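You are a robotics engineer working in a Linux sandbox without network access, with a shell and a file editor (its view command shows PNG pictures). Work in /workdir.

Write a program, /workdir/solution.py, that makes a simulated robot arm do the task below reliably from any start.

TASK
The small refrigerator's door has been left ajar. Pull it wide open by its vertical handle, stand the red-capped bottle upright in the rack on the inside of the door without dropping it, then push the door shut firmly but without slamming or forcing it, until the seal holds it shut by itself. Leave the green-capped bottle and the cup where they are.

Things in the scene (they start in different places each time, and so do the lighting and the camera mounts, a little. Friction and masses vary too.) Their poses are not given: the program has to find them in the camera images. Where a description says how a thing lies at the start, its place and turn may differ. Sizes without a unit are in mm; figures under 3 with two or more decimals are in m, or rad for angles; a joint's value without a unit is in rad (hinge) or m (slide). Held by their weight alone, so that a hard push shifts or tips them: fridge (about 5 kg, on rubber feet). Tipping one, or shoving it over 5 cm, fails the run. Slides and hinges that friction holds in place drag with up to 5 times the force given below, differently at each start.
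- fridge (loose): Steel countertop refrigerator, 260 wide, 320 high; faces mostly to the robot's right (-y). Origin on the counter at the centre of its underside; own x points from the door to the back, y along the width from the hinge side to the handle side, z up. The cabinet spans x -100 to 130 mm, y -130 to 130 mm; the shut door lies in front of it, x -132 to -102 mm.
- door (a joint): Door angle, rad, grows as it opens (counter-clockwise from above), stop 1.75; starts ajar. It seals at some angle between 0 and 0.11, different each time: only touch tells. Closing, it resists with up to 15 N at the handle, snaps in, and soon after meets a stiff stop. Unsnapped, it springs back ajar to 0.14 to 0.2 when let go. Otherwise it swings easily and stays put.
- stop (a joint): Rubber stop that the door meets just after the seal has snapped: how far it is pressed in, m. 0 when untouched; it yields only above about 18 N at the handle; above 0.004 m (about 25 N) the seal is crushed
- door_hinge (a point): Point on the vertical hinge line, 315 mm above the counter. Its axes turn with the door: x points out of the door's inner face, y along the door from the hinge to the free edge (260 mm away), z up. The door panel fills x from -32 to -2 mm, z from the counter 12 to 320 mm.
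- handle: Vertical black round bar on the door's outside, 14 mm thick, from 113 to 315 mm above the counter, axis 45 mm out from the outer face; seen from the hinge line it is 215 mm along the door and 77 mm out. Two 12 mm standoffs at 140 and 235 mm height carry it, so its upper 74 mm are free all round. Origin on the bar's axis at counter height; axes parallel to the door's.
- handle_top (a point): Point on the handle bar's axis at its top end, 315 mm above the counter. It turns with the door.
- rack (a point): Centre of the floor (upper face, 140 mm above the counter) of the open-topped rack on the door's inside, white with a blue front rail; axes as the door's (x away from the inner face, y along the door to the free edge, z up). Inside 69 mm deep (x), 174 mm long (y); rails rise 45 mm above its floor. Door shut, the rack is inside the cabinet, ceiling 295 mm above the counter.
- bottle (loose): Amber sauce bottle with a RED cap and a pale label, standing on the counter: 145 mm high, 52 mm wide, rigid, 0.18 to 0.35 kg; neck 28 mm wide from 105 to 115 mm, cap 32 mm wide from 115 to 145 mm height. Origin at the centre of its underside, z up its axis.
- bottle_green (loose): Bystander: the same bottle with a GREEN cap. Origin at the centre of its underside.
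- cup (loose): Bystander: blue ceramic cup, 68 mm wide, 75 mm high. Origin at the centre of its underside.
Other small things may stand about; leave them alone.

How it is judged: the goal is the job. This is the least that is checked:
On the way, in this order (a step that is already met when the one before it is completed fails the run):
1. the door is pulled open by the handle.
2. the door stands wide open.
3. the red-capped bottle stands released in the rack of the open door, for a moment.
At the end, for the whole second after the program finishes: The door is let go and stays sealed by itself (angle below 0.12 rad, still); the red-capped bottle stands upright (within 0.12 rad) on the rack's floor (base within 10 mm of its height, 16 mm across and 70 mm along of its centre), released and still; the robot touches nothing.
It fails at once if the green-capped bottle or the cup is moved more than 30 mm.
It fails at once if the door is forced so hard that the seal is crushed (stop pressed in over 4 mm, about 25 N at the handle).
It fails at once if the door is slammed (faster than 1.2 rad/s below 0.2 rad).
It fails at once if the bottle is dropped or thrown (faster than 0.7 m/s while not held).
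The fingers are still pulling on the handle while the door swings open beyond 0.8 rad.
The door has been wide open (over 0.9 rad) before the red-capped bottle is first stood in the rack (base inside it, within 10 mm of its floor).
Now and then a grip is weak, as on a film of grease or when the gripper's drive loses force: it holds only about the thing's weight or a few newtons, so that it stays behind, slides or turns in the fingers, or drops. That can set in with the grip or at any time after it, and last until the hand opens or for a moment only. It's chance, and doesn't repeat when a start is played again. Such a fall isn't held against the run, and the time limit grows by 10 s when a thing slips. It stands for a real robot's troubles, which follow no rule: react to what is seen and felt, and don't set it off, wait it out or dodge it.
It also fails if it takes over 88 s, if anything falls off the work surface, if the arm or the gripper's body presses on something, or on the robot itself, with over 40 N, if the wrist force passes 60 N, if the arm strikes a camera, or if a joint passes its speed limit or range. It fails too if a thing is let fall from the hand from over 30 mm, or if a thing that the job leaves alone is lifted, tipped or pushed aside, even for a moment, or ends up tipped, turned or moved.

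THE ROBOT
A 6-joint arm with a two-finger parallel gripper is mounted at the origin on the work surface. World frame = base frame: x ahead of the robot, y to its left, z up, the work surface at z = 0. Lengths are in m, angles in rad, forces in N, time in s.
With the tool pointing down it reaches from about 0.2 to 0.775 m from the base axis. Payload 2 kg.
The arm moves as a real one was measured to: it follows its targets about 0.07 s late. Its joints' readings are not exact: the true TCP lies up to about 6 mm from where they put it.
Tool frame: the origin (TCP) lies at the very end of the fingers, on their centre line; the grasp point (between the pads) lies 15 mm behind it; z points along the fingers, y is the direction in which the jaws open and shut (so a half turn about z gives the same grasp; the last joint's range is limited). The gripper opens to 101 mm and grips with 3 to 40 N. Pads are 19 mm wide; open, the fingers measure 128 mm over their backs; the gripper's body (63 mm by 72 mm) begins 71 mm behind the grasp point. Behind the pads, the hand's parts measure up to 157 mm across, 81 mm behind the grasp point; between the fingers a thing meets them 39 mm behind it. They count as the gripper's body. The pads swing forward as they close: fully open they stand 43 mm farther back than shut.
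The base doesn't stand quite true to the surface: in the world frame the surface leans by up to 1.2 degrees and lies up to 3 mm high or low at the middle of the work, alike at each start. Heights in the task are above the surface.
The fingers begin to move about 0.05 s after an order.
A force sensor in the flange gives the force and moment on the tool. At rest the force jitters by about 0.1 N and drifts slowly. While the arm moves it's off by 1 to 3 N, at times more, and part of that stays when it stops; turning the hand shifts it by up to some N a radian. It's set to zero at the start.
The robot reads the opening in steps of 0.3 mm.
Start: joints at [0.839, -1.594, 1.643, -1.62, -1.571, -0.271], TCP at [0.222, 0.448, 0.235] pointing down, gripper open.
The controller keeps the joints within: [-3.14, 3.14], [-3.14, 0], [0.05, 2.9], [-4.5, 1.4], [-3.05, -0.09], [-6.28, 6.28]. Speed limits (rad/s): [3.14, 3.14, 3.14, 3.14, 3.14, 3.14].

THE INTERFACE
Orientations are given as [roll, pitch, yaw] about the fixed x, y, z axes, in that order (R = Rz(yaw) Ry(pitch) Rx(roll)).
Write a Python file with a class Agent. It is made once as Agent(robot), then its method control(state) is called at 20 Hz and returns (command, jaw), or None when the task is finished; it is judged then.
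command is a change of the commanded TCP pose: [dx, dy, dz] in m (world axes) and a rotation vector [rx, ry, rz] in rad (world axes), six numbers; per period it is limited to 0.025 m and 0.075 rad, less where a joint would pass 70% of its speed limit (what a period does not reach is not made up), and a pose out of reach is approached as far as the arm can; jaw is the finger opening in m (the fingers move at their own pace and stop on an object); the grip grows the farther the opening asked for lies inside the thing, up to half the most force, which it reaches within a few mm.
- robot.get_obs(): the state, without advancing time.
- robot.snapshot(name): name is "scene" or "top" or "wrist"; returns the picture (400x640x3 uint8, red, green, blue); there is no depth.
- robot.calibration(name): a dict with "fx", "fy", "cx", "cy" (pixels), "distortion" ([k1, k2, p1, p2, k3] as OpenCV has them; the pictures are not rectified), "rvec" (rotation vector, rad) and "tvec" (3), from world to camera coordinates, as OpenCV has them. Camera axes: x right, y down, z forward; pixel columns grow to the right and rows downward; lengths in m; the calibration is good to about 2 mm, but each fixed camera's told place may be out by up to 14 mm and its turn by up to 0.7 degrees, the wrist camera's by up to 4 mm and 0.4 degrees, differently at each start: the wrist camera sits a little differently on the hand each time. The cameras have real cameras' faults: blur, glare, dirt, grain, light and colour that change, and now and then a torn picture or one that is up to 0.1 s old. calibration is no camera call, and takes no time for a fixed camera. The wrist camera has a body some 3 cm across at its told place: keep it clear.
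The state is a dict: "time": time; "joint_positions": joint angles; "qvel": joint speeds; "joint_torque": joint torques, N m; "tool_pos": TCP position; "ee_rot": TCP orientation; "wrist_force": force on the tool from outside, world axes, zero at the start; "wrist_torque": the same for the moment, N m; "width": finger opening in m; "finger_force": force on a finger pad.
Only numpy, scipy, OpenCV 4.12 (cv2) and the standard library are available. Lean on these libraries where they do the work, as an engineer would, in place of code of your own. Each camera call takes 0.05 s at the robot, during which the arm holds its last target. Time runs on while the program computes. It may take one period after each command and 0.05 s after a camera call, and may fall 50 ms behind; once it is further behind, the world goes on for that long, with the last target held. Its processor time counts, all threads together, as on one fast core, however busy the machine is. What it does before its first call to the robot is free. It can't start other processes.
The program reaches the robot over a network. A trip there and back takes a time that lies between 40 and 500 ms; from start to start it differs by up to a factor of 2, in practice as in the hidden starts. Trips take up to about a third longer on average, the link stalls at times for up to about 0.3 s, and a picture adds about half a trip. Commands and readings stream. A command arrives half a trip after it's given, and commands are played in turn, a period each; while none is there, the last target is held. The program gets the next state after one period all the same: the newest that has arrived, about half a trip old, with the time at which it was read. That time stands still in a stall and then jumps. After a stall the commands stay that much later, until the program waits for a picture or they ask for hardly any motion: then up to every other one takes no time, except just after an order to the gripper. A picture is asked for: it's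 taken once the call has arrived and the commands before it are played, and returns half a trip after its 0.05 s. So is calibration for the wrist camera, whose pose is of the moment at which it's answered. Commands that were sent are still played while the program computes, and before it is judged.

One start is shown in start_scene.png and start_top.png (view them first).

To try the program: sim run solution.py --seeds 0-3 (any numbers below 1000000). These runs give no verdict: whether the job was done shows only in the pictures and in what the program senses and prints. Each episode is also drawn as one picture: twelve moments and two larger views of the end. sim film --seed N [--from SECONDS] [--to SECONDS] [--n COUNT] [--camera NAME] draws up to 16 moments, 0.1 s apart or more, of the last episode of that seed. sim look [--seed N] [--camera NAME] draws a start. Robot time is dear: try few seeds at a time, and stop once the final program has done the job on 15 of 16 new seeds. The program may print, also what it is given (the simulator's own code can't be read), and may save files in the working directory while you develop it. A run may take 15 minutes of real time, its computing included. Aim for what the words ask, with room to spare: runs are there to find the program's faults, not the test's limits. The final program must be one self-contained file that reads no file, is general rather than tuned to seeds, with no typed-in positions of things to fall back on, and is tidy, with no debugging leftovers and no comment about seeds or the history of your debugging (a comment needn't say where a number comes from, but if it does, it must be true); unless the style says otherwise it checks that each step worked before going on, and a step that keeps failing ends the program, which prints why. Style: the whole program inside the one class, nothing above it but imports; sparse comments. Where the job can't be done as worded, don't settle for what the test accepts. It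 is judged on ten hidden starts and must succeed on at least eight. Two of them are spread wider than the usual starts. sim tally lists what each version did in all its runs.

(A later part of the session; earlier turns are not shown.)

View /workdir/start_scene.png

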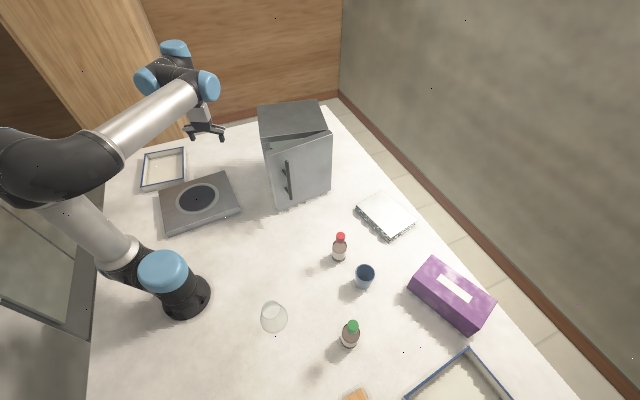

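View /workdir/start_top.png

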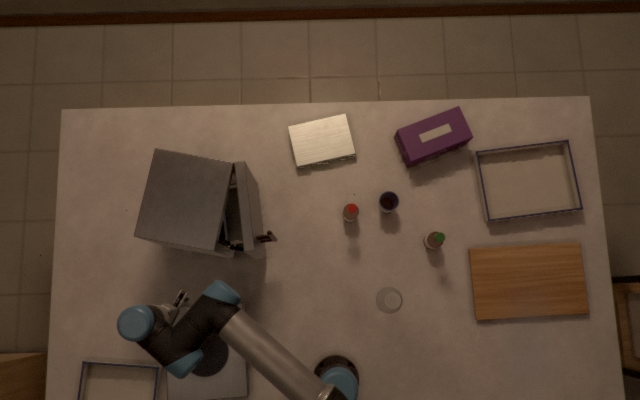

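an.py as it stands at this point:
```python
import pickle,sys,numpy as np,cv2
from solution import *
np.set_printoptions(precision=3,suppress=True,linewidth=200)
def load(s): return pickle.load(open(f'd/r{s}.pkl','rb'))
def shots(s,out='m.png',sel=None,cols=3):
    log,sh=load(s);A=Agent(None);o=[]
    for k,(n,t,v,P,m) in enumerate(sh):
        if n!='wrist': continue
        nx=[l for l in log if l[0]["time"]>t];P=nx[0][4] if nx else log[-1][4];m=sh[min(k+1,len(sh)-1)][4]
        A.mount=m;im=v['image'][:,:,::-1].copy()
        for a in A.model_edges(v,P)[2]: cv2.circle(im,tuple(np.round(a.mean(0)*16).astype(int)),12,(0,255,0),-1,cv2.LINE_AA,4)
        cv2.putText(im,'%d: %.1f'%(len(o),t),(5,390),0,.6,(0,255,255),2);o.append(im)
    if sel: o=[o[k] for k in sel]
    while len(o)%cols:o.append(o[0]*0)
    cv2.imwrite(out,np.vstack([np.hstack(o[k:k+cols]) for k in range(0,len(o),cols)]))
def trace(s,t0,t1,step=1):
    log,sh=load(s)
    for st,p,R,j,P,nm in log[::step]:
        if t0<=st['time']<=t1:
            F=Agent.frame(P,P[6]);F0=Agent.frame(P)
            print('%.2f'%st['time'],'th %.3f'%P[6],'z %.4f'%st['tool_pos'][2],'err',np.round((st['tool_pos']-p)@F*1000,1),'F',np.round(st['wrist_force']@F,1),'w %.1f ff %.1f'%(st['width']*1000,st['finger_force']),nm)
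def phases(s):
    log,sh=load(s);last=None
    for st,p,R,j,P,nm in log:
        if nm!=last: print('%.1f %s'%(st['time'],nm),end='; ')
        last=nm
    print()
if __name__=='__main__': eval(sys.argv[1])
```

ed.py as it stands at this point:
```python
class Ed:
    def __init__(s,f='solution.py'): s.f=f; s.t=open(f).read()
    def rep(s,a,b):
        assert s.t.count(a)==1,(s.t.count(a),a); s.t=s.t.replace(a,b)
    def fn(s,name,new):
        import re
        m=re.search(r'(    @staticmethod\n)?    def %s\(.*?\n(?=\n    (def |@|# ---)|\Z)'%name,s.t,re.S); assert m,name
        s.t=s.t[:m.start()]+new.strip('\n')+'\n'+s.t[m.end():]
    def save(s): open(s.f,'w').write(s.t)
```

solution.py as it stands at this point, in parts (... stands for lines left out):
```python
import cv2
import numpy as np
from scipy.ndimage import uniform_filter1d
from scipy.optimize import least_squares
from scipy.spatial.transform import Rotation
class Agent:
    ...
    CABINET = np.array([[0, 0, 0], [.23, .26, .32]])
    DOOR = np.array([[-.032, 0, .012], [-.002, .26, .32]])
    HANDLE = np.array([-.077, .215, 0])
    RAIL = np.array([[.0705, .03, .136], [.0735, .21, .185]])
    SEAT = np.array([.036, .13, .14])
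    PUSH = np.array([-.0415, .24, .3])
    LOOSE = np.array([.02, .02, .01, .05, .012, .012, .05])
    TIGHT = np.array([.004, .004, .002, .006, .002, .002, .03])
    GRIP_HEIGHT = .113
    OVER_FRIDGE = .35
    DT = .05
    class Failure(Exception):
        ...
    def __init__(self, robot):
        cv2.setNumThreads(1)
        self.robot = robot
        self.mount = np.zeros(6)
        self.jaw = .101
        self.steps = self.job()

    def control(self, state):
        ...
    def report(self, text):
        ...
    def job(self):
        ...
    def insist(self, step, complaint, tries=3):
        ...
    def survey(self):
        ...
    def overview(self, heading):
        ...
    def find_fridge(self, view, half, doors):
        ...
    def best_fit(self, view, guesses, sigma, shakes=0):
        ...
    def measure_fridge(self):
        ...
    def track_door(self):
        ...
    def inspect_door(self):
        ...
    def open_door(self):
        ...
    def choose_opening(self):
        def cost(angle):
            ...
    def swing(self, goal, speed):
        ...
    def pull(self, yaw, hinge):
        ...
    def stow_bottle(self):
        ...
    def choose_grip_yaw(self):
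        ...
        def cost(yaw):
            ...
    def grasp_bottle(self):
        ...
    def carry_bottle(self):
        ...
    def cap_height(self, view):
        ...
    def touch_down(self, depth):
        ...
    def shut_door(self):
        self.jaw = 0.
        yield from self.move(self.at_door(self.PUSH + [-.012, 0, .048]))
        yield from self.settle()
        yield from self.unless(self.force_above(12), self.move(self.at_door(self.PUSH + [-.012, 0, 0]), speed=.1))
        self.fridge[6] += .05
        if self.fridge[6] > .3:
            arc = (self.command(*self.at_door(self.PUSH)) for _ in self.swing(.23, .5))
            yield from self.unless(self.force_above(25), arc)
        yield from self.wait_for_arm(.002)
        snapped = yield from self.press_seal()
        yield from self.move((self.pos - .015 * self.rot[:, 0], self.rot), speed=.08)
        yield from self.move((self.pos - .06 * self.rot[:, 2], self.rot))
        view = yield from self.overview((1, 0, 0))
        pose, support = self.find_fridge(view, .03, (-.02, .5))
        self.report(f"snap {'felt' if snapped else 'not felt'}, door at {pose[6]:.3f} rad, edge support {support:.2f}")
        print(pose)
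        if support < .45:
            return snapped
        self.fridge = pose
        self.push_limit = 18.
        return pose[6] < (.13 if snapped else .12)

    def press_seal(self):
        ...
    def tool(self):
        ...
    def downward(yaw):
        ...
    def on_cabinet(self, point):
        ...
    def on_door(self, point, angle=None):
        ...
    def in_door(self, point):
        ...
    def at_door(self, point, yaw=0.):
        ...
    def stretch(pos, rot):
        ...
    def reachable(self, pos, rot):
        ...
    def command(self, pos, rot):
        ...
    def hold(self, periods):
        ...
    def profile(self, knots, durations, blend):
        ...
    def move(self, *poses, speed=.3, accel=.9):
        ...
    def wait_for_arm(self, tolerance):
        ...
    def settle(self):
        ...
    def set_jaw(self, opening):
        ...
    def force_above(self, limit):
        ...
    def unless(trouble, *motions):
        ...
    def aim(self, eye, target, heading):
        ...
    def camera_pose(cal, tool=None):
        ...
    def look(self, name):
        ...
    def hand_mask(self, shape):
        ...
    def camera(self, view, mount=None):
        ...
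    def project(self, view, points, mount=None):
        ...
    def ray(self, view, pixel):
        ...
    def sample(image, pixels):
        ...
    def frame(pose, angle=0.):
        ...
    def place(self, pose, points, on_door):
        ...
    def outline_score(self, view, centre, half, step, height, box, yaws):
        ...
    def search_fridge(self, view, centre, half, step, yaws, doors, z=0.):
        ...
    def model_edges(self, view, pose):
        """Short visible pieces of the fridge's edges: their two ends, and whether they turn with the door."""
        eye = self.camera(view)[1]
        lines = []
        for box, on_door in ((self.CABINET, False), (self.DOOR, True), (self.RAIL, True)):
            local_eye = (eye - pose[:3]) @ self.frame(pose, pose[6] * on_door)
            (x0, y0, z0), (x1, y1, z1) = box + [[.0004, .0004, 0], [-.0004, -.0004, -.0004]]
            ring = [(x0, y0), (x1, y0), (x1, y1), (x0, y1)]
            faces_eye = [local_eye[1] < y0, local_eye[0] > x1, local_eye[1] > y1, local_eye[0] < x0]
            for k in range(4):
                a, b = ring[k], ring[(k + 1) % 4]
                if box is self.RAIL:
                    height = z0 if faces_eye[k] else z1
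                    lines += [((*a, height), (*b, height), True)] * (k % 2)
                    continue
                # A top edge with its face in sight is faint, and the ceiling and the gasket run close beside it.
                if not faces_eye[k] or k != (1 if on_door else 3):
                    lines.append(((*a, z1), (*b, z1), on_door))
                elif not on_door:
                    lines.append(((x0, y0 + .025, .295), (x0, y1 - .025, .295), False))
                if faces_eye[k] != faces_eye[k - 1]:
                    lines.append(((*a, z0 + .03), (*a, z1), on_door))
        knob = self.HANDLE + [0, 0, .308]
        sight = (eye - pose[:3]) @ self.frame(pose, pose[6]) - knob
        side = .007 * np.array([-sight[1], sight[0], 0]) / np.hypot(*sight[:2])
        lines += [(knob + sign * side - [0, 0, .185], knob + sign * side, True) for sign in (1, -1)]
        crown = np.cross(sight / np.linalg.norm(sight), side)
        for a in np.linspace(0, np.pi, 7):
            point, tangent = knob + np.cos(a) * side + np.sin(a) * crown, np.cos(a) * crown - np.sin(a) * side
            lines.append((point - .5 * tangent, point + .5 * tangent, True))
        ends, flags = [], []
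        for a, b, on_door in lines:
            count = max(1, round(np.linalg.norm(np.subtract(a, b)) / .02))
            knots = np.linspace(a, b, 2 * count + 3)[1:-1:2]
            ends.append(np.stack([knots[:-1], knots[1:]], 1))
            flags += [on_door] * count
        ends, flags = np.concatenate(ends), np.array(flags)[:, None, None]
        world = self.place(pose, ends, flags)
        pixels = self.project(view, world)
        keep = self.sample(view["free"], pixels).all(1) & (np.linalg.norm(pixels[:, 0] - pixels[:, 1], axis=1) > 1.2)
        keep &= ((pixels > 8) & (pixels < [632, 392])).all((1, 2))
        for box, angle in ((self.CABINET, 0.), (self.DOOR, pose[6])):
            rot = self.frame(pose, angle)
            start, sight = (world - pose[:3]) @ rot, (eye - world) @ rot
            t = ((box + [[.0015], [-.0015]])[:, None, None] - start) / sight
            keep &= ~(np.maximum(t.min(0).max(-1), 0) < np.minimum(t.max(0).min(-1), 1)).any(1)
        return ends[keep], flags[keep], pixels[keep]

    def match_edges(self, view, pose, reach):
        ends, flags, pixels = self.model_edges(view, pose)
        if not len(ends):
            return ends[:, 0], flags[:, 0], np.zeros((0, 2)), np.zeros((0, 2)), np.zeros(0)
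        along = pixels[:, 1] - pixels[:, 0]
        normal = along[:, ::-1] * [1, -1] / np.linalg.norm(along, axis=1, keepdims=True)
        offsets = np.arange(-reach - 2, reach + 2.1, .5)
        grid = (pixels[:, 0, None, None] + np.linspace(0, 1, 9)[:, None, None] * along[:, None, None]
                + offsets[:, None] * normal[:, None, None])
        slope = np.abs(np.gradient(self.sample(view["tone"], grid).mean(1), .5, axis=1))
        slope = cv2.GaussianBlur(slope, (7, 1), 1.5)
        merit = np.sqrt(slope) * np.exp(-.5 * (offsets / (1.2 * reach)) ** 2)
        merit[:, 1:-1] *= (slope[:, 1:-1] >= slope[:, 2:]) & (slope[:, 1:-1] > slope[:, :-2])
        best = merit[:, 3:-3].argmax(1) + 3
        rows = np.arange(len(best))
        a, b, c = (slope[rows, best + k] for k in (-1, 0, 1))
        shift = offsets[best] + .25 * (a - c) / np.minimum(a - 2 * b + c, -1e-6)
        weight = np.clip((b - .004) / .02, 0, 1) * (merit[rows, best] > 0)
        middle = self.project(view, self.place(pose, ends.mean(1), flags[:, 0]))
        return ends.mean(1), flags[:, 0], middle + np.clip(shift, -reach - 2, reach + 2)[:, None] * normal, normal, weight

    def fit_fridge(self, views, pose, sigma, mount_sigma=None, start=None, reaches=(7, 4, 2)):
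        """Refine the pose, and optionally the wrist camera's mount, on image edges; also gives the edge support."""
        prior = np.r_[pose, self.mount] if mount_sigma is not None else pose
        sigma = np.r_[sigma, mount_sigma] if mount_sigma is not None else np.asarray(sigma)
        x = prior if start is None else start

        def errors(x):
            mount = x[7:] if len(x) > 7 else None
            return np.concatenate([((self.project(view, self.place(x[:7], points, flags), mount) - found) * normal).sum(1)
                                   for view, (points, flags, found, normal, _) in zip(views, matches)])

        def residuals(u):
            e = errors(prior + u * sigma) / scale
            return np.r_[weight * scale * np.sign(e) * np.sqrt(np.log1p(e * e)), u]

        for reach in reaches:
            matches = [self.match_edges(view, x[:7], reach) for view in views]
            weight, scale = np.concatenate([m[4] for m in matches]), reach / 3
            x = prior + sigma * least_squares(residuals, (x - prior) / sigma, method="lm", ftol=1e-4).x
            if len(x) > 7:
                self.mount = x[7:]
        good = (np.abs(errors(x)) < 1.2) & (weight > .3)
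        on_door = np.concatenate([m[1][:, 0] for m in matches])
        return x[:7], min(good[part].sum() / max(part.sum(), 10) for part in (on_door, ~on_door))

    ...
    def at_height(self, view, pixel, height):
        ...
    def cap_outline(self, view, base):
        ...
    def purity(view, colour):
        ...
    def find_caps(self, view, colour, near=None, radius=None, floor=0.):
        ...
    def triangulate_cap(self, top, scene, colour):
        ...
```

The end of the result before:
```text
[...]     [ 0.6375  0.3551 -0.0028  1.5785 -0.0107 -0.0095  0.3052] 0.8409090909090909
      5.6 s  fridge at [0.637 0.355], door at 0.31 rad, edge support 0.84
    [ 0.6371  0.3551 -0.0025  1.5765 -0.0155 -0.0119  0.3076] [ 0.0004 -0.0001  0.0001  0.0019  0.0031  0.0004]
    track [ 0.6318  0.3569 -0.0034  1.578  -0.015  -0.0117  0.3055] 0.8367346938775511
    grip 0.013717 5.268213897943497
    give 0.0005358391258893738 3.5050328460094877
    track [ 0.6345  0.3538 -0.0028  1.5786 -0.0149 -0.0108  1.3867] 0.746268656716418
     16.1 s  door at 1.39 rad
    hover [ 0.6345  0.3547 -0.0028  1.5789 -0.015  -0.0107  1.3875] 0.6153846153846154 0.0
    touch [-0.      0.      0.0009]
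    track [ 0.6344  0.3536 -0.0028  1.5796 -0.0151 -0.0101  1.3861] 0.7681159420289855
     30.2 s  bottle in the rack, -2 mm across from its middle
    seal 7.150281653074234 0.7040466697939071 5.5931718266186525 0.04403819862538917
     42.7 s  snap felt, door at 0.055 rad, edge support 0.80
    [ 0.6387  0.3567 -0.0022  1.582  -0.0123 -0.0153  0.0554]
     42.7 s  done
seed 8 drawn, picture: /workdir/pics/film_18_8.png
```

```bash
cd /workdir; cat > t.py <<'E'
from an import *
np.set_printoptions(precision=4)
def V(W,k):
    v=W[k][2];v['tone']=np.log(cv2.GaussianBlur(v['image'].astype(np.float32),(0,0),.6).mean(2)+20);return v
def draw(v,P,box,f=3):
    im=cv2.resize(np.uint8(255*(v['image'][:,:,::-1]/255)**.7),None,fx=f,fy=f,interpolation=cv2.INTER_CUBIC).copy()
    pts,fl,fo,n,w=A.match_edges(v,P,2);pr=A.project(v,A.place(P,pts,fl));e=((pr-fo)*n).sum(1)
    for a,ee,ww in zip(pr,e,w): cv2.circle(im,tuple(np.round(((a+.5)*f-.5)*16).astype(int)),24,(255,0,0) if ww<.3 else (0,255,0) if abs(ee)<1.2 else (0,0,255),-1,cv2.LINE_AA,4)
    return im[:270*f,box*f:(box+260)*f]
A=Agent(None);o=[]
for s in (3,4):
    log,sh=load(s);W=[x for x in sh if x[0]=='wrist'];A.mount=W[3][4]
    for k,b in ((0,190),(1,190),(-1,190)):
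        P0=W[2][3] if k>=0 else log[-1][4]
        P,q=A.fit_fridge([V(W,k)],P0,A.LOOSE,reaches=(4,4,2,2));print(k,P0,P,q);o.append(draw(V(W,k),P,b))
cv2.imwrite('m.png',np.vstack([np.hstack(o[:3]),np.hstack(o[3:])]))
E
python3 t.py
```

View /workdir/m.png

```text
0 [ 0.5964  0.3295 -0.0048  1.5288 -0.0185 -0.017   0.273 ] [ 0.5961  0.3288 -0.0043  1.5279 -0.021  -0.0167  0.2753] 0.6666666666666666
1 [ 0.5964  0.3295 -0.0048  1.5288 -0.0185 -0.017   0.273 ] [ 0.5978  0.3293 -0.0043  1.5302 -0.0195 -0.0213  0.2686] 0.72
-1 [ 0.5911  0.3281 -0.0039  1.521  -0.0194 -0.0049  0.0573] [ 0.5909  0.3291 -0.0056  1.5277 -0.0199  0.0015  0.1034] 0.6
0 [ 0.6968  0.2182 -0.0045  1.4005 -0.0221 -0.0008  0.3023] [ 0.6963  0.2174 -0.0041  1.4003 -0.0246  0.0006  0.3021] 0.8717948717948718
1 [ 0.6968  0.2182 -0.0045  1.4005 -0.0221 -0.0008  0.3023] [ 0.6964  0.2183 -0.0048  1.4008 -0.0214  0.001   0.3011] 0.8979591836734694
-1 [ 0.6963  0.2178 -0.0046  1.4009 -0.0234  0.0012  0.106 ] [ 0.6962  0.2172 -0.0043  1.4006 -0.0255  0.0013  0.1105] 0.5
```

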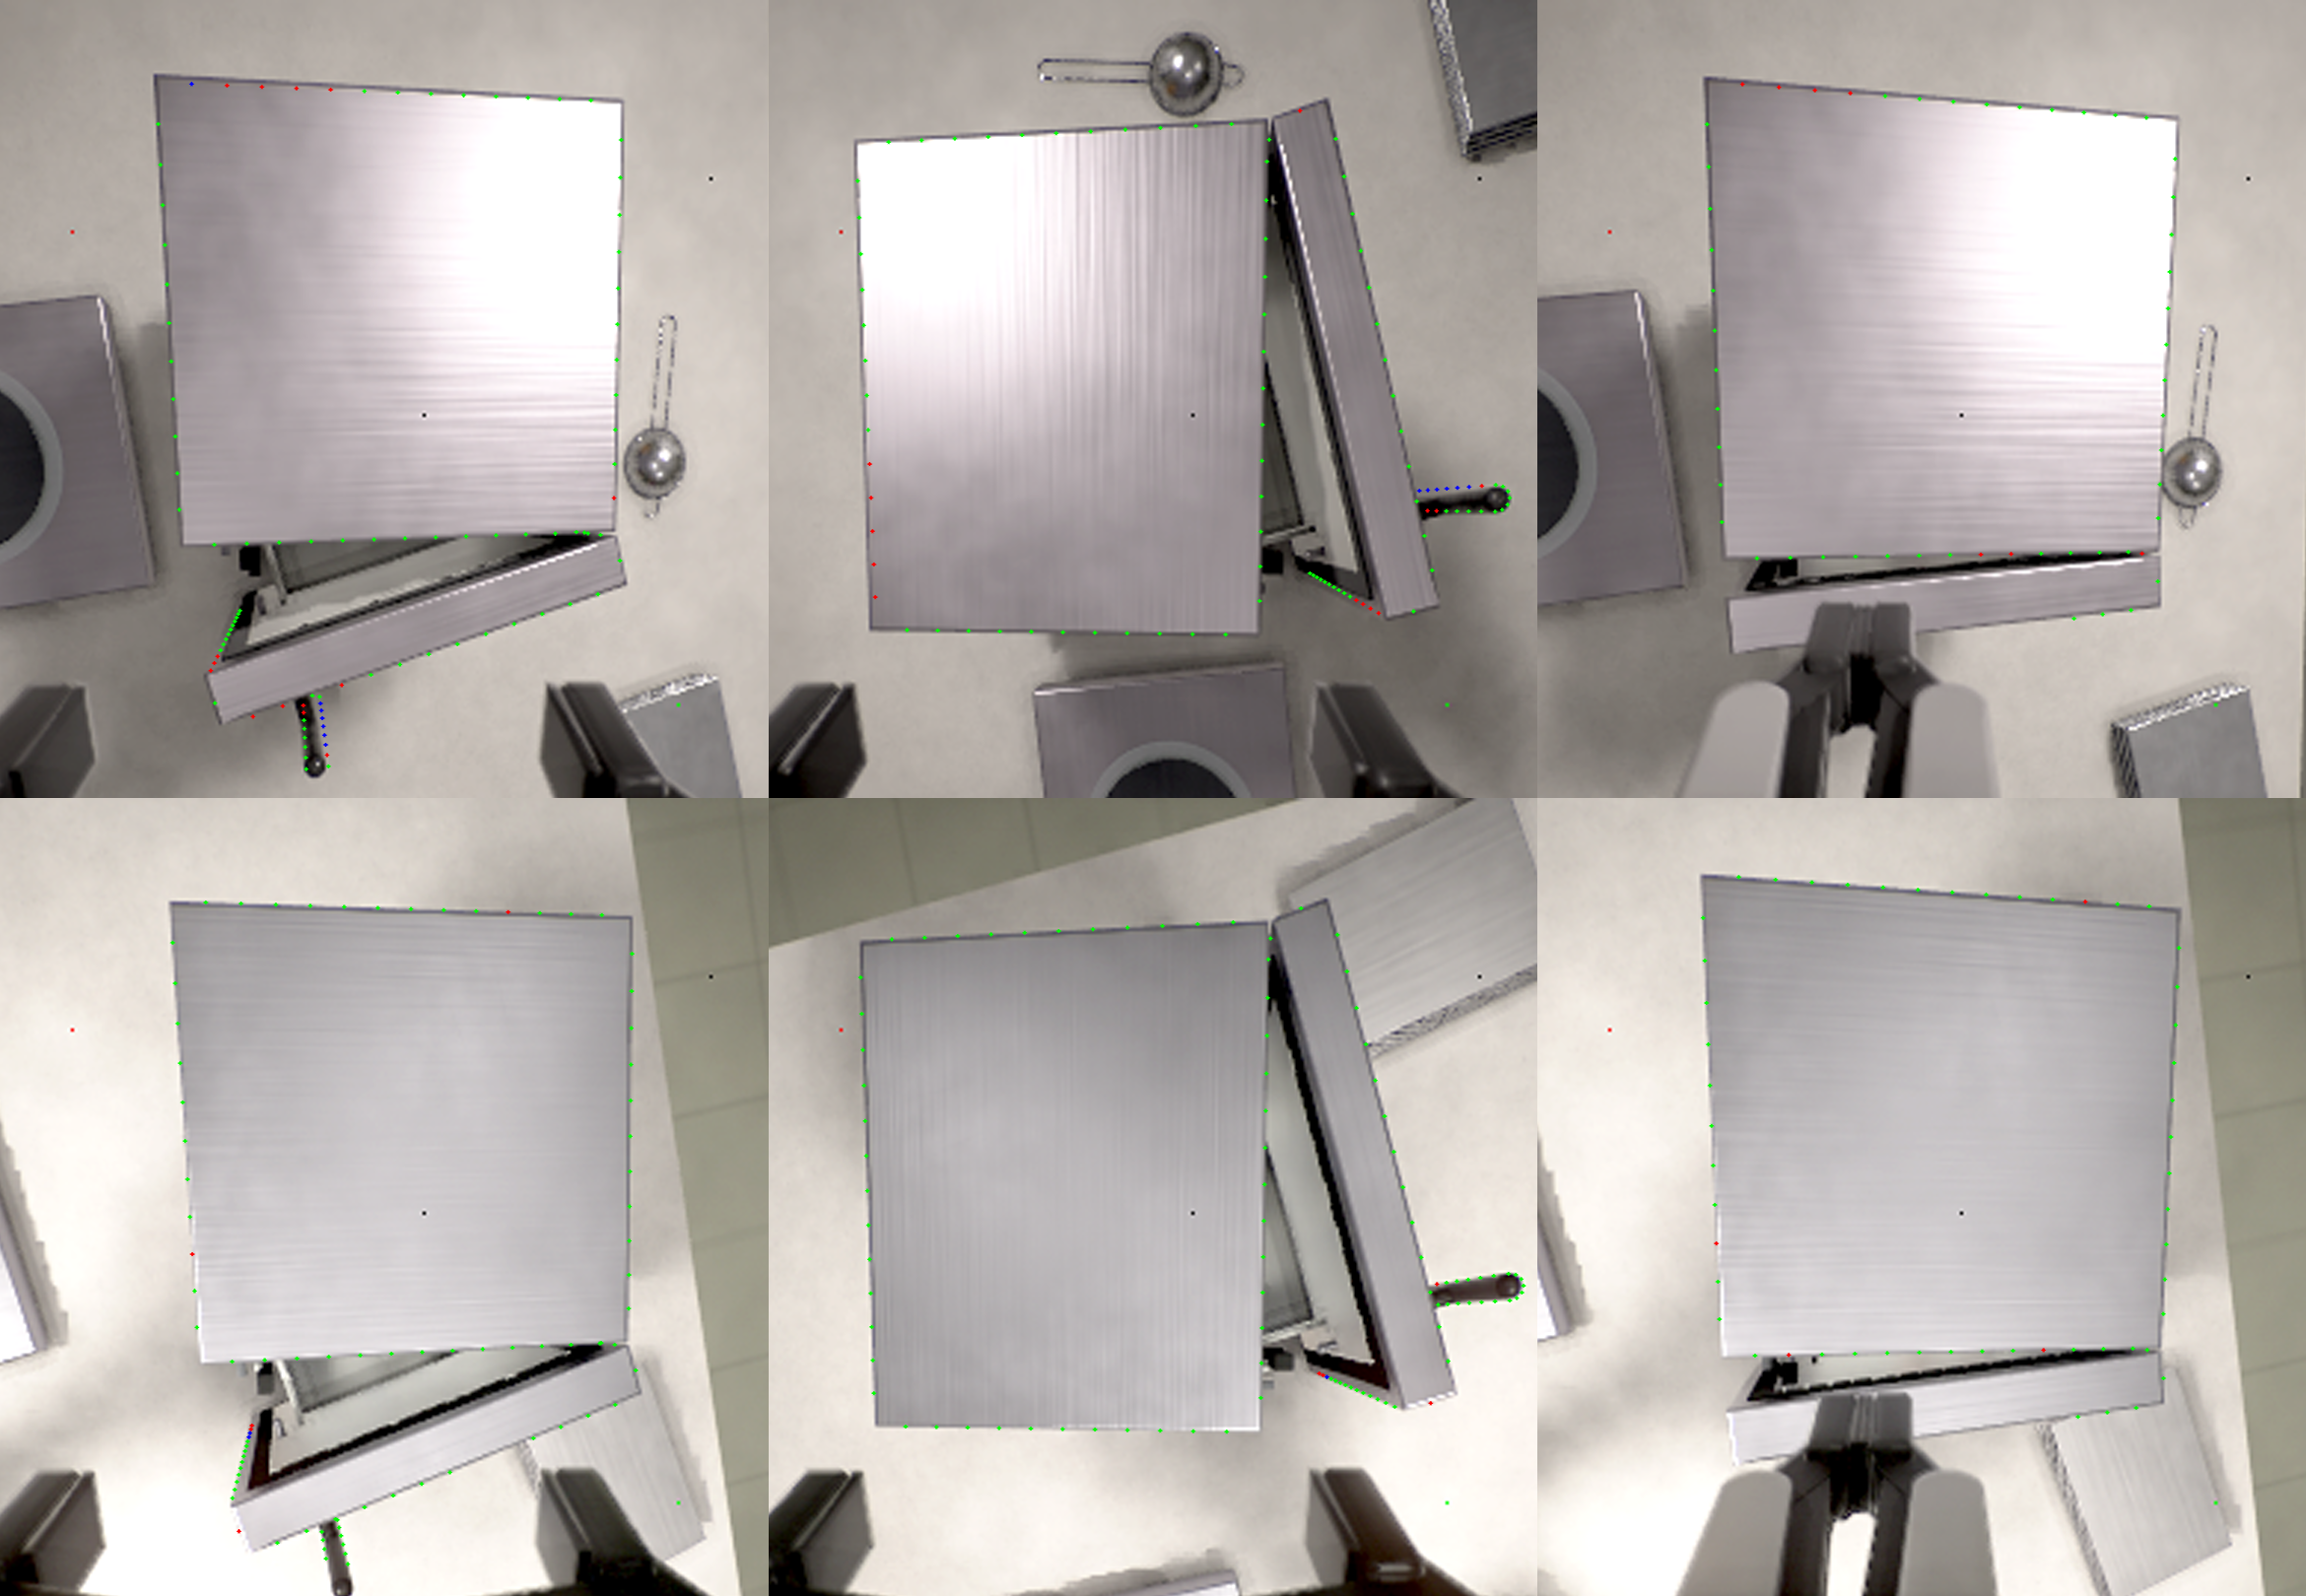

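```bash
cd /workdir; python3 - <<'E'
from ed import *
e=Ed()
e.rep("                if faces_eye[k] != faces_eye[k - 1]:","                if faces_eye[k] != faces_eye[k - 1] and not (on_door and faces_eye[1] and k in (1, 2)):")
e.rep("""        weight = np.clip((b - .004) / .02, 0, 1) * (merit[rows, best] > 0)
""","""        size = np.clip(np.linalg.norm(along, axis=1) / 10, .3, 1)
        contrast = np.clip((b - .004) / .02, 0, 1) * (merit[rows, best] > 0)
""")
e.rep("""        return ends.mean(1), flags[:, 0], middle + np.clip(shift, -reach - 2, reach + 2)[:, None] * normal, normal, weight
""","""        found = middle + np.clip(shift, -reach - 2, reach + 2)[:, None] * normal
        return ends.mean(1), flags[:, 0], found, normal, contrast, size
""")
e.rep("np.zeros((0, 2)), np.zeros(0)","np.zeros((0, 2)), np.zeros(0), np.zeros(0)")
e.rep("found, normal, _)","found, normal, _, _)")
e.rep("            weight, scale = np.concatenate([m[4] for m in matches]), reach / 3\n","""            contrast, size = (np.concatenate([match[k] for match in matches]) for k in (4, 5))
            weight, scale = contrast * np.sqrt(size), reach / 3
""")
e.rep("(weight > .3)","(contrast > .3)")
e.rep("min(good[part].sum() / max(part.sum(), 10) for part in (on_door, ~on_door))","min(size[part & good].sum() / max(size[part].sum(), 5) for part in (on_door, ~on_door))")
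e.rep("""        view = yield from self.overview((1, 0, 0))
        pose, support = self.find_fridge(view, .03""","""        self.jaw = .101
        view = yield from self.overview((0, -1, 0))
        pose, support = self.find_fridge(view, .03""")
e.save()
E
cat > t.py <<'E'
from an import *
np.set_printoptions(precision=1)
def V(W,k):
    v=W[k][2];v['tone']=np.log(cv2.GaussianBlur(v['image'].astype(np.float32),(0,0),.6).mean(2)+20);return v
A=Agent(None)
for s in (3,4,5,6,7,8):
    log,sh=load(s);W=[x for x in sh if x[0]=='wrist'];A.mount=np.zeros(6)
    P=W[2][3].copy();P[4:6]=0
    P=W[2][3].copy()
    P,q=A.fit_fridge([V(W,0),V(W,1)],P,A.LOOSE,[.003]*3+[.005]*3,reaches=(7,5,3,2));print(s,'AB',P*1000,round(q,2),A.mount*1000)
    A.mount=np.zeros(6)
    P,q=A.fit_fridge([V(W,0),V(W,1),V(W,2)],P,A.LOOSE,[.003]*3+[.005]*3,reaches=(7,5,3,2));print(s,'ABC',P*1000,round(q,2),A.mount*1000)
    A.mount=np.zeros(6)
    for k in (0,1,2,3,7,8):
        P0=[l for l in log if l[0]["time"]>W[k][1]][0][4]
        P,q=A.best_fit(V(W,k),[P0],A.LOOSE,6);A.fridge=P
        print('   ',k,'hinge',A.on_door([0,0,.32])*1000,'knob',A.on_door([-.077,.215,.308])*1000,'seat',A.on_door(A.SEAT)*1000,'ang',P[3:]*1000,round(q,2))
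E
python3 t.py
```

```text
3 AB [ 590.8  327.7   -3.9 1526.   -23.5   -0.9  263.7] 0.78 [-0.2 -0.4  0.1 -0.1  1.6 -0.2]
3 ABC [ 584.   327.4   -3.3 1520.1  -20.9   20.9  254.7] 0.79 [ 1.2 -0.3 -1.6 -1.  -0.5  7.5]
    0 hinge [591.5 334.5 313.8] knob [398.5 212.1 304.9] seat [455.7 338.4 134.6] ang [1525.3  -15.2    6.1  266.4] 0.83
    1 hinge [590.5 335.  315.3] knob [398.1 212.  303.5] seat [457.8 337.8 133.7] ang [1529.1  -19.4  -11.4  265.7] 0.83
    2 hinge [580.9 337.9 312.1] knob [388.5 214.9 300.2] seat [447.8 341.3 130.8] ang [1519.4  -15.8   -9.2  275.3] 0.82
    3 hinge [586.5 333.9 316.3] knob [618.4 107.6 309.1] seat [526.2 210.4 138.3] ang [1524.9  -20.1   -7.5 1412.5] 0.75
    7 hinge [586.3 335.5 317.4] knob [616.4 108.9 308.7] seat [524.4 213.4 138.9] ang [1529.7  -14.3   -3.4 1400. ] 0.97
    8 hinge [588.3 330.1 310.2] knob [619.7 103.7 302.2] seat [526.3 207.1 132.4] ang [1527.5  -17.4    0.9 1407.9] 0.8
4 AB [ 696.2  217.6   -4.3 1400.7  -24.2    1.2  301.8] 0.94 [-0.4 -0.4 -0.   1.   0.2  0.2]
4 ABC [ 692.2  217.5   -1.6 1392.6  -18.5   10.9  295.7] 0.78 [ 1.8 -0.7 -3.5 -1.6 -3.2 10.1]
    0 hinge [697.5 225.3 315.5] knob [494.5 120.3 305.6] seat [563.9 240.1 135.1] ang [1401.   -20.6   -0.2  302.2] 0.94
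    1 hinge [696.8 224.4 315.4] knob [493.9 119.5 306.1] seat [563.  238.7 135.1] ang [1400.7  -23.6    1.2  302.5] 0.88
    2 hinge [689.9 227.8 310.5] knob [487.9 121.2 299.6] seat [555.9 243.8 130.5] ang [1404.3   -7.5    1.4  307.9] 0.84
    3 hinge [692.2 223.8 310.1] knob [695.8  -4.7 302. ] seat [614.8 109.3 132.7] ang [1395.1  -17.2    8.4 1418.8] 0.85
    7 hinge [695.9 225.  310.4] knob [697.3  -3.6 303.4] seat [617.8 110.3 133.3] ang [1399.4  -21.9    6.1 1404.9] 0.83
    8 hinge [691.6 223.7 310.8] knob [695.5  -4.9 302.9] seat [616.1 108.9 132.7] ang [1391.2  -17.9   -1.8 1423.6] 0.91
5 AB [ 657.2  228.7   -5.6 1450.   -17.7    9.4  227. ] 0.89 [-1.9 -1.8 -0.3  2.3 -1.9  0.3]
5 ABC [ 655.5  228.2   -2.8 1445.8  -16.5   12.5  222.6] 0.88 [-0.2 -1.6 -3.3  2.1 -4.7  5.8]
    0 hinge [663.5 236.6 314.8] knob [457.7 137.4 305.1] seat [529.6 256.5 135.2] ang [1451.7  -13.     4.8  223.8] 0.83
    1 hinge [662.5 231.3 314.7] knob [457.  131.4 306.3] seat [527.9 249.6 135.4] ang [1448.5  -19.3    8.   230.3] 0.9
    2 hinge [657.8 234.9 310.6] knob [452.5 134.5 301.8] seat [523.5 252.8 131. ] ang [1452.4  -19.7    5.8  229. ] 0.83
    3 hinge [655.2 235.8 314.4] knob [630.2   8.6 307.8] seat [566.4 130.5 136.6] ang [1449.7  -24.    -2.8 1237.8] 0.81
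    7 hinge [657.1 235.6 312.9] knob [630.9   8.5 305.3] seat [565.6 131.7 135.6] ang [1444.3  -18.3    9.4 1238.9] 0.83
    8 hinge [655.3 235.7 314.3] knob [630.2   8.5 307.8] seat [566.5 130.3 136.5] ang [1449.5  -24.9   -3.5 1237.7] 0.73
6 AB [ 626.1  228.5   -1.6 1478.   -16.5    8.3  272.5] 0.92 [ 0.5 -1.3  0.   1.5  1.1  0.2]
6 ABC [ 623.1  227.3    0.7 1471.8  -16.6   14.8  270.3] 0.81 [ 2.4 -1.1 -2.2  0.8 -2.1  7.5]
    0 hinge [630.3 232.3 318. ] knob [432.8 117.4 307.9] seat [495.4 242.1 138.3] ang [1476.8  -11.     3.3  276.3] 0.93
    1 hinge [627.5 231.9 318.2] knob [429.7 117.5 309.6] seat [491.9 240.9 139. ] ang [1477.7  -17.7    7.4  273. ] 0.85
    2 hinge [620.2 235.6 313.6] knob [424.2 118.2 303.5] seat [484.7 244.4 134.3] ang [1478.4   -7.     5.4  287.8] 0.85
    3 hinge [623.3 232.  318.8] knob [643.7   4.4 310.5] seat [556.9 112.4 140.2] ang [1463.8  -15.8   -6.6 1423.1] 0.89
    7 hinge [626.8 233.7 317.9] knob [638.9   5.4 310.9] seat [554.  115.5 140.9] ang [1472.1  -21.9    6.  1378.6] 0.86
    8 hinge [623.3 231.9 318.8] knob [643.7   4.3 310.4] seat [556.9 112.4 140.2] ang [1464.8  -15.2   -6.4 1422.1] 0.84
7 AB [ 588.9  272.    -2.9 1438.9  -23.5    3.5  256.9] 0.92 [ 0.8 -0.1  0.1  0.8  1.9  0.1]
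7 ABC [ 584.8  272.    -1.2 1431.2  -18.7   14.5  250.4] 0.74 [ 2.8  0.5 -2.5  0.8 -1.2 10.2]
    0 hinge [590.2 277.7 316.8] knob [386.6 174.  306.7] seat [456.9 293.4 136.3] ang [1438.6  -20.4   -0.8  258.3] 0.96
    1 hinge [588.4 279.3 316.3] knob [384.7 175.7 307.7] seat [454.1 294.5 136.6] ang [1438.5  -23.4    4.6  257.8] 0.92
    2 hinge [581.  282.8 311.4] knob [377.3 179.3 301.6] seat [447.  299.3 131.5] ang [1437.3  -16.     2.7  259.2] 0.8
    3 hinge [586.4 276.8 314.5] knob [598.5  48.5 308.1] seat [514.7 158.2 137.3] ang [1433.8  -24.3   -0.6 1416.8] 0.92
    7 hinge [585.6 277.1 318.1] knob [595.5  48.8 307.8] seat [512.6 162.2 139. ] ang [1441.8   -7.5    1.1 1399. ] 0.99
    8 hinge [585.9 276.2 315.8] knob [597.9  47.9 309.9] seat [514.5 157.2 138.7] ang [1432.8  -26.9   -2.5 1417.5] 0.89
8 AB [ 637.1  355.8   -2.5 1578.1  -14.4  -11.8  308.9] 0.93 [ 0.8 -0.2  0.1  2.2  1.9  0.3]
8 ABC [ 632.3  354.2   -1.2 1571.9  -15.2    2.9  300. ] 0.84 [ 1.9  0.6 -1.4  2.6 -0.1  8.5]
    0 hinge [634.4 358.7 317.8] knob [454.1 218.6 304.7] seat [502.7 350.2 135.7] ang [1579.1  -13.3  -16.6  307. ] 0.9
    1 hinge [631.8 359.2 316.4] knob [451.6 218.7 305. ] seat [498.5 350.2 135.4] ang [1576.5  -14.7   -8.1  311.9] 0.91
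    2 hinge [625.9 361.7 313.2] knob [445.8 221.2 302.4] seat [492.1 352.6 132.6] ang [1576.2  -15.1   -5.2  312.4] 0.87
    3 hinge [632.4 358.8 317.8] knob [670.4 133.5 309. ] seat [576.1 235.  138.7] ang [1582.2  -12.1  -11.4 1382.2] 0.88
    7 hinge [634.2 360.2 315.7] knob [672.3 134.9 308.1] seat [576.7 235.2 137.8] ang [1579.3  -18.8   -4.2 1385.4] 0.83
    8 hinge [632.4 358.8 317.7] knob [670.8 133.5 308.9] seat [576.1 234.8 138.6] ang [1581.5  -12.5  -10.5 1384.7] 0.89
```

```bash
cd /workdir; cat > inj.txt <<'E'

Logged = Agent
class Agent(Logged):
    t_grip = None; fired = False
    def control(s, st):
        r = super().control(st)
        if s.t_grip is None and .026 < st['width'] < .036 and st['finger_force'] > 10: s.t_grip = st['time']
        if r is not None and s.t_grip is not None and DELAY < st['time'] - s.t_grip < DELAY + .3:
            return r[0], .036
        return r
E
cat > inj.sh <<'E'
#!/bin/bash
cd /workdir; (cat solution.py wrap.txt inj.txt; echo "DELAY=$2") > dev.py
sim run dev.py --seeds $1 | grep -v '^1 run'; f=$(ls -t d/run_* 2>/dev/null| head -1); [ -n "$f" ] && mv $f d/i$1.pkl
E
chmod +x inj.sh; ./inj.sh 9 2.0
```

```text
seed 9: ran (27.72 s, 0.88 s of it while the program computed)
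  peaks (forces smoothed over 0.04 s; joint_speed as a share of its limit): {'wrist_N': 8.1, 'joint_speed': 0.49}
  printed:
    [0.68   0.318  0.     1.5758 0.     0.     0.28  ] [ 0.5698 -0.0092 -0.    ] [ 0.5581 -0.1897  0.    ]
    [ 0.6672  0.3132 -0.0043  1.5865 -0.002  -0.0044  0.3107] 0.7231070743865217
      5.1 s  fridge at [0.664 0.311], door at 0.31 rad, edge support 0.72
    [ 0.6642  0.3106 -0.0041  1.5839 -0.0074 -0.0064  0.3114] [-0.0003 -0.0016 -0.      0.0038 -0.001   0.0006]
    track [ 0.6577  0.3113 -0.0034  1.5846 -0.0088 -0.0066  0.315 ] 0.7413198307966307
    grip 0.013717 5.197555795311928
    give 0.0003592593389751932 1.1638462419453361
    track [ 0.6597  0.3069 -0.0016  1.5844 -0.0089 -0.0061  1.4606] 0.8056450140155352
     15.5 s  door at 1.46 rad
    [(np.float64(0.2747173980552424), array([ 0.5643, -0.0196,  0.0007]), np.float64(0.969309462915601))]
    [(np.float64(0.22641773071566929), array([ 0.5629, -0.0185,  0.0007]), np.float64(0.9343257443082311))]
    hover [ 0.6588  0.3084 -0.0015  1.5834 -0.0091 -0.0061  1.4543] 0.7727272727272727 0.0
    trouble
     22.6 s  the bottle slipped out
    track [ 0.6597  0.3066 -0.0013  1.5852 -0.0093 -0.0061  1.4571] 0.6896033212638563
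     24.4 s  bottle in the rack, -26 mm across from its middle
    [(np.float64(0.22295425461457832), array([0.6367, 0.1884, 0.1397]), np.float64(0.844578313253012))] [-0.0258 -0.0089  0.    ]
    []
    []
    []
     26.4 s  gave up: the bottle does not get into the rack
seed 9 drawn, picture: /workdir/pics/film_19_9.png
```

```bash
cd /workdir; cp d/i9.pkl d/r9.pkl; python3 an.py "shots(9,sel=[5,6,7,8,9,10])"; sim film --seed 9 --from 20.5 --to 24 --n 12 --camera wrist
```

View /workdir/m.png

```text
picture: /workdir/pics/part_0_9.png
```

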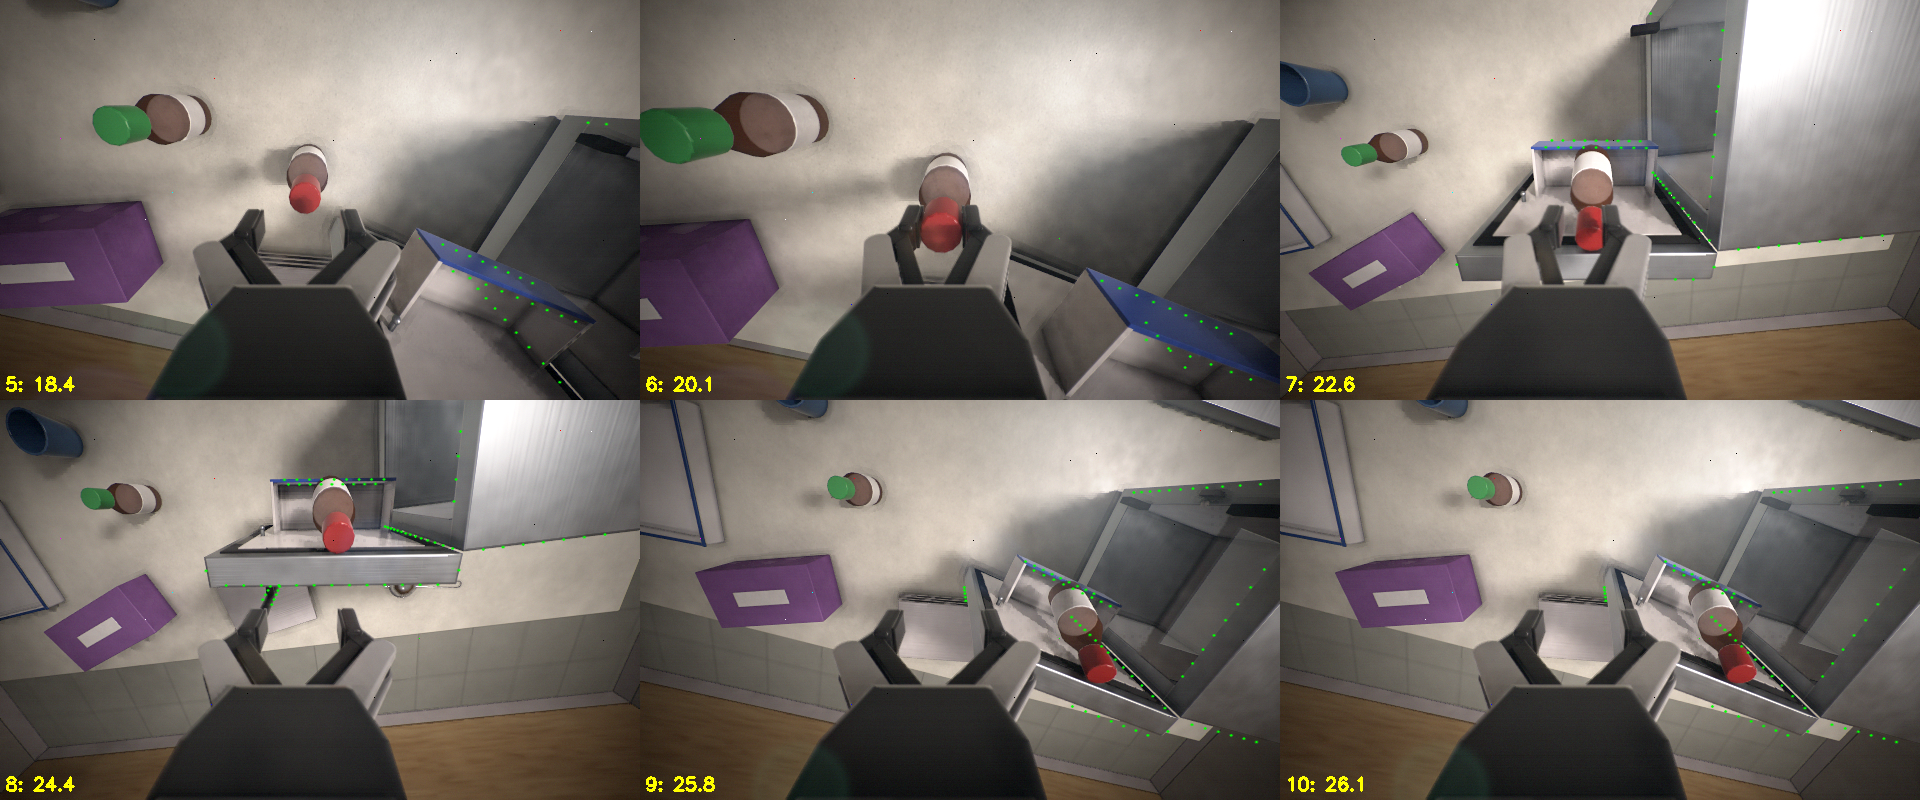

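```bash
cd /workdir; cat > t.py <<'E'
from an import *
np.set_printoptions(precision=1)
def V(W,k):
    v=W[k][2];v['tone']=np.log(cv2.GaussianBlur(v['image'].astype(np.float32),(0,0),.6).mean(2)+20);return v
A=Agent(None)
log,sh=load(9);W=[x for x in sh if x[0]=='wrist'];A.mount=W[9][4];A.fridge=W[9][3]
o=[]
for k in (9,5):
  v=V(W,k);im=cv2.resize(v['image'][:,:,::-1],None,fx=2.5,fy=2.5).copy()
  for box,a in((A.CABINET,0),(A.DOOR,A.fridge[6]),(A.RAIL,A.fridge[6])):
    c=np.array([[box[i,0],box[j,1],box[l,2]] for i in(0,1) for j in(0,1) for l in(0,1)])
    p=(A.project(v,np.array([A.on_door(x,a) for x in c]))+.5)*2.5
    for i in range(8):
        for b in(1,2,4):
            if not i&b: cv2.line(im,tuple(p[i].astype(int)),tuple(p[i|b].astype(int)),(0,255,0),1)
  o.append(im[:,700:])
cv2.imwrite('m.png',np.hstack(o))
E
python3 t.py
```

View /workdir/m.png

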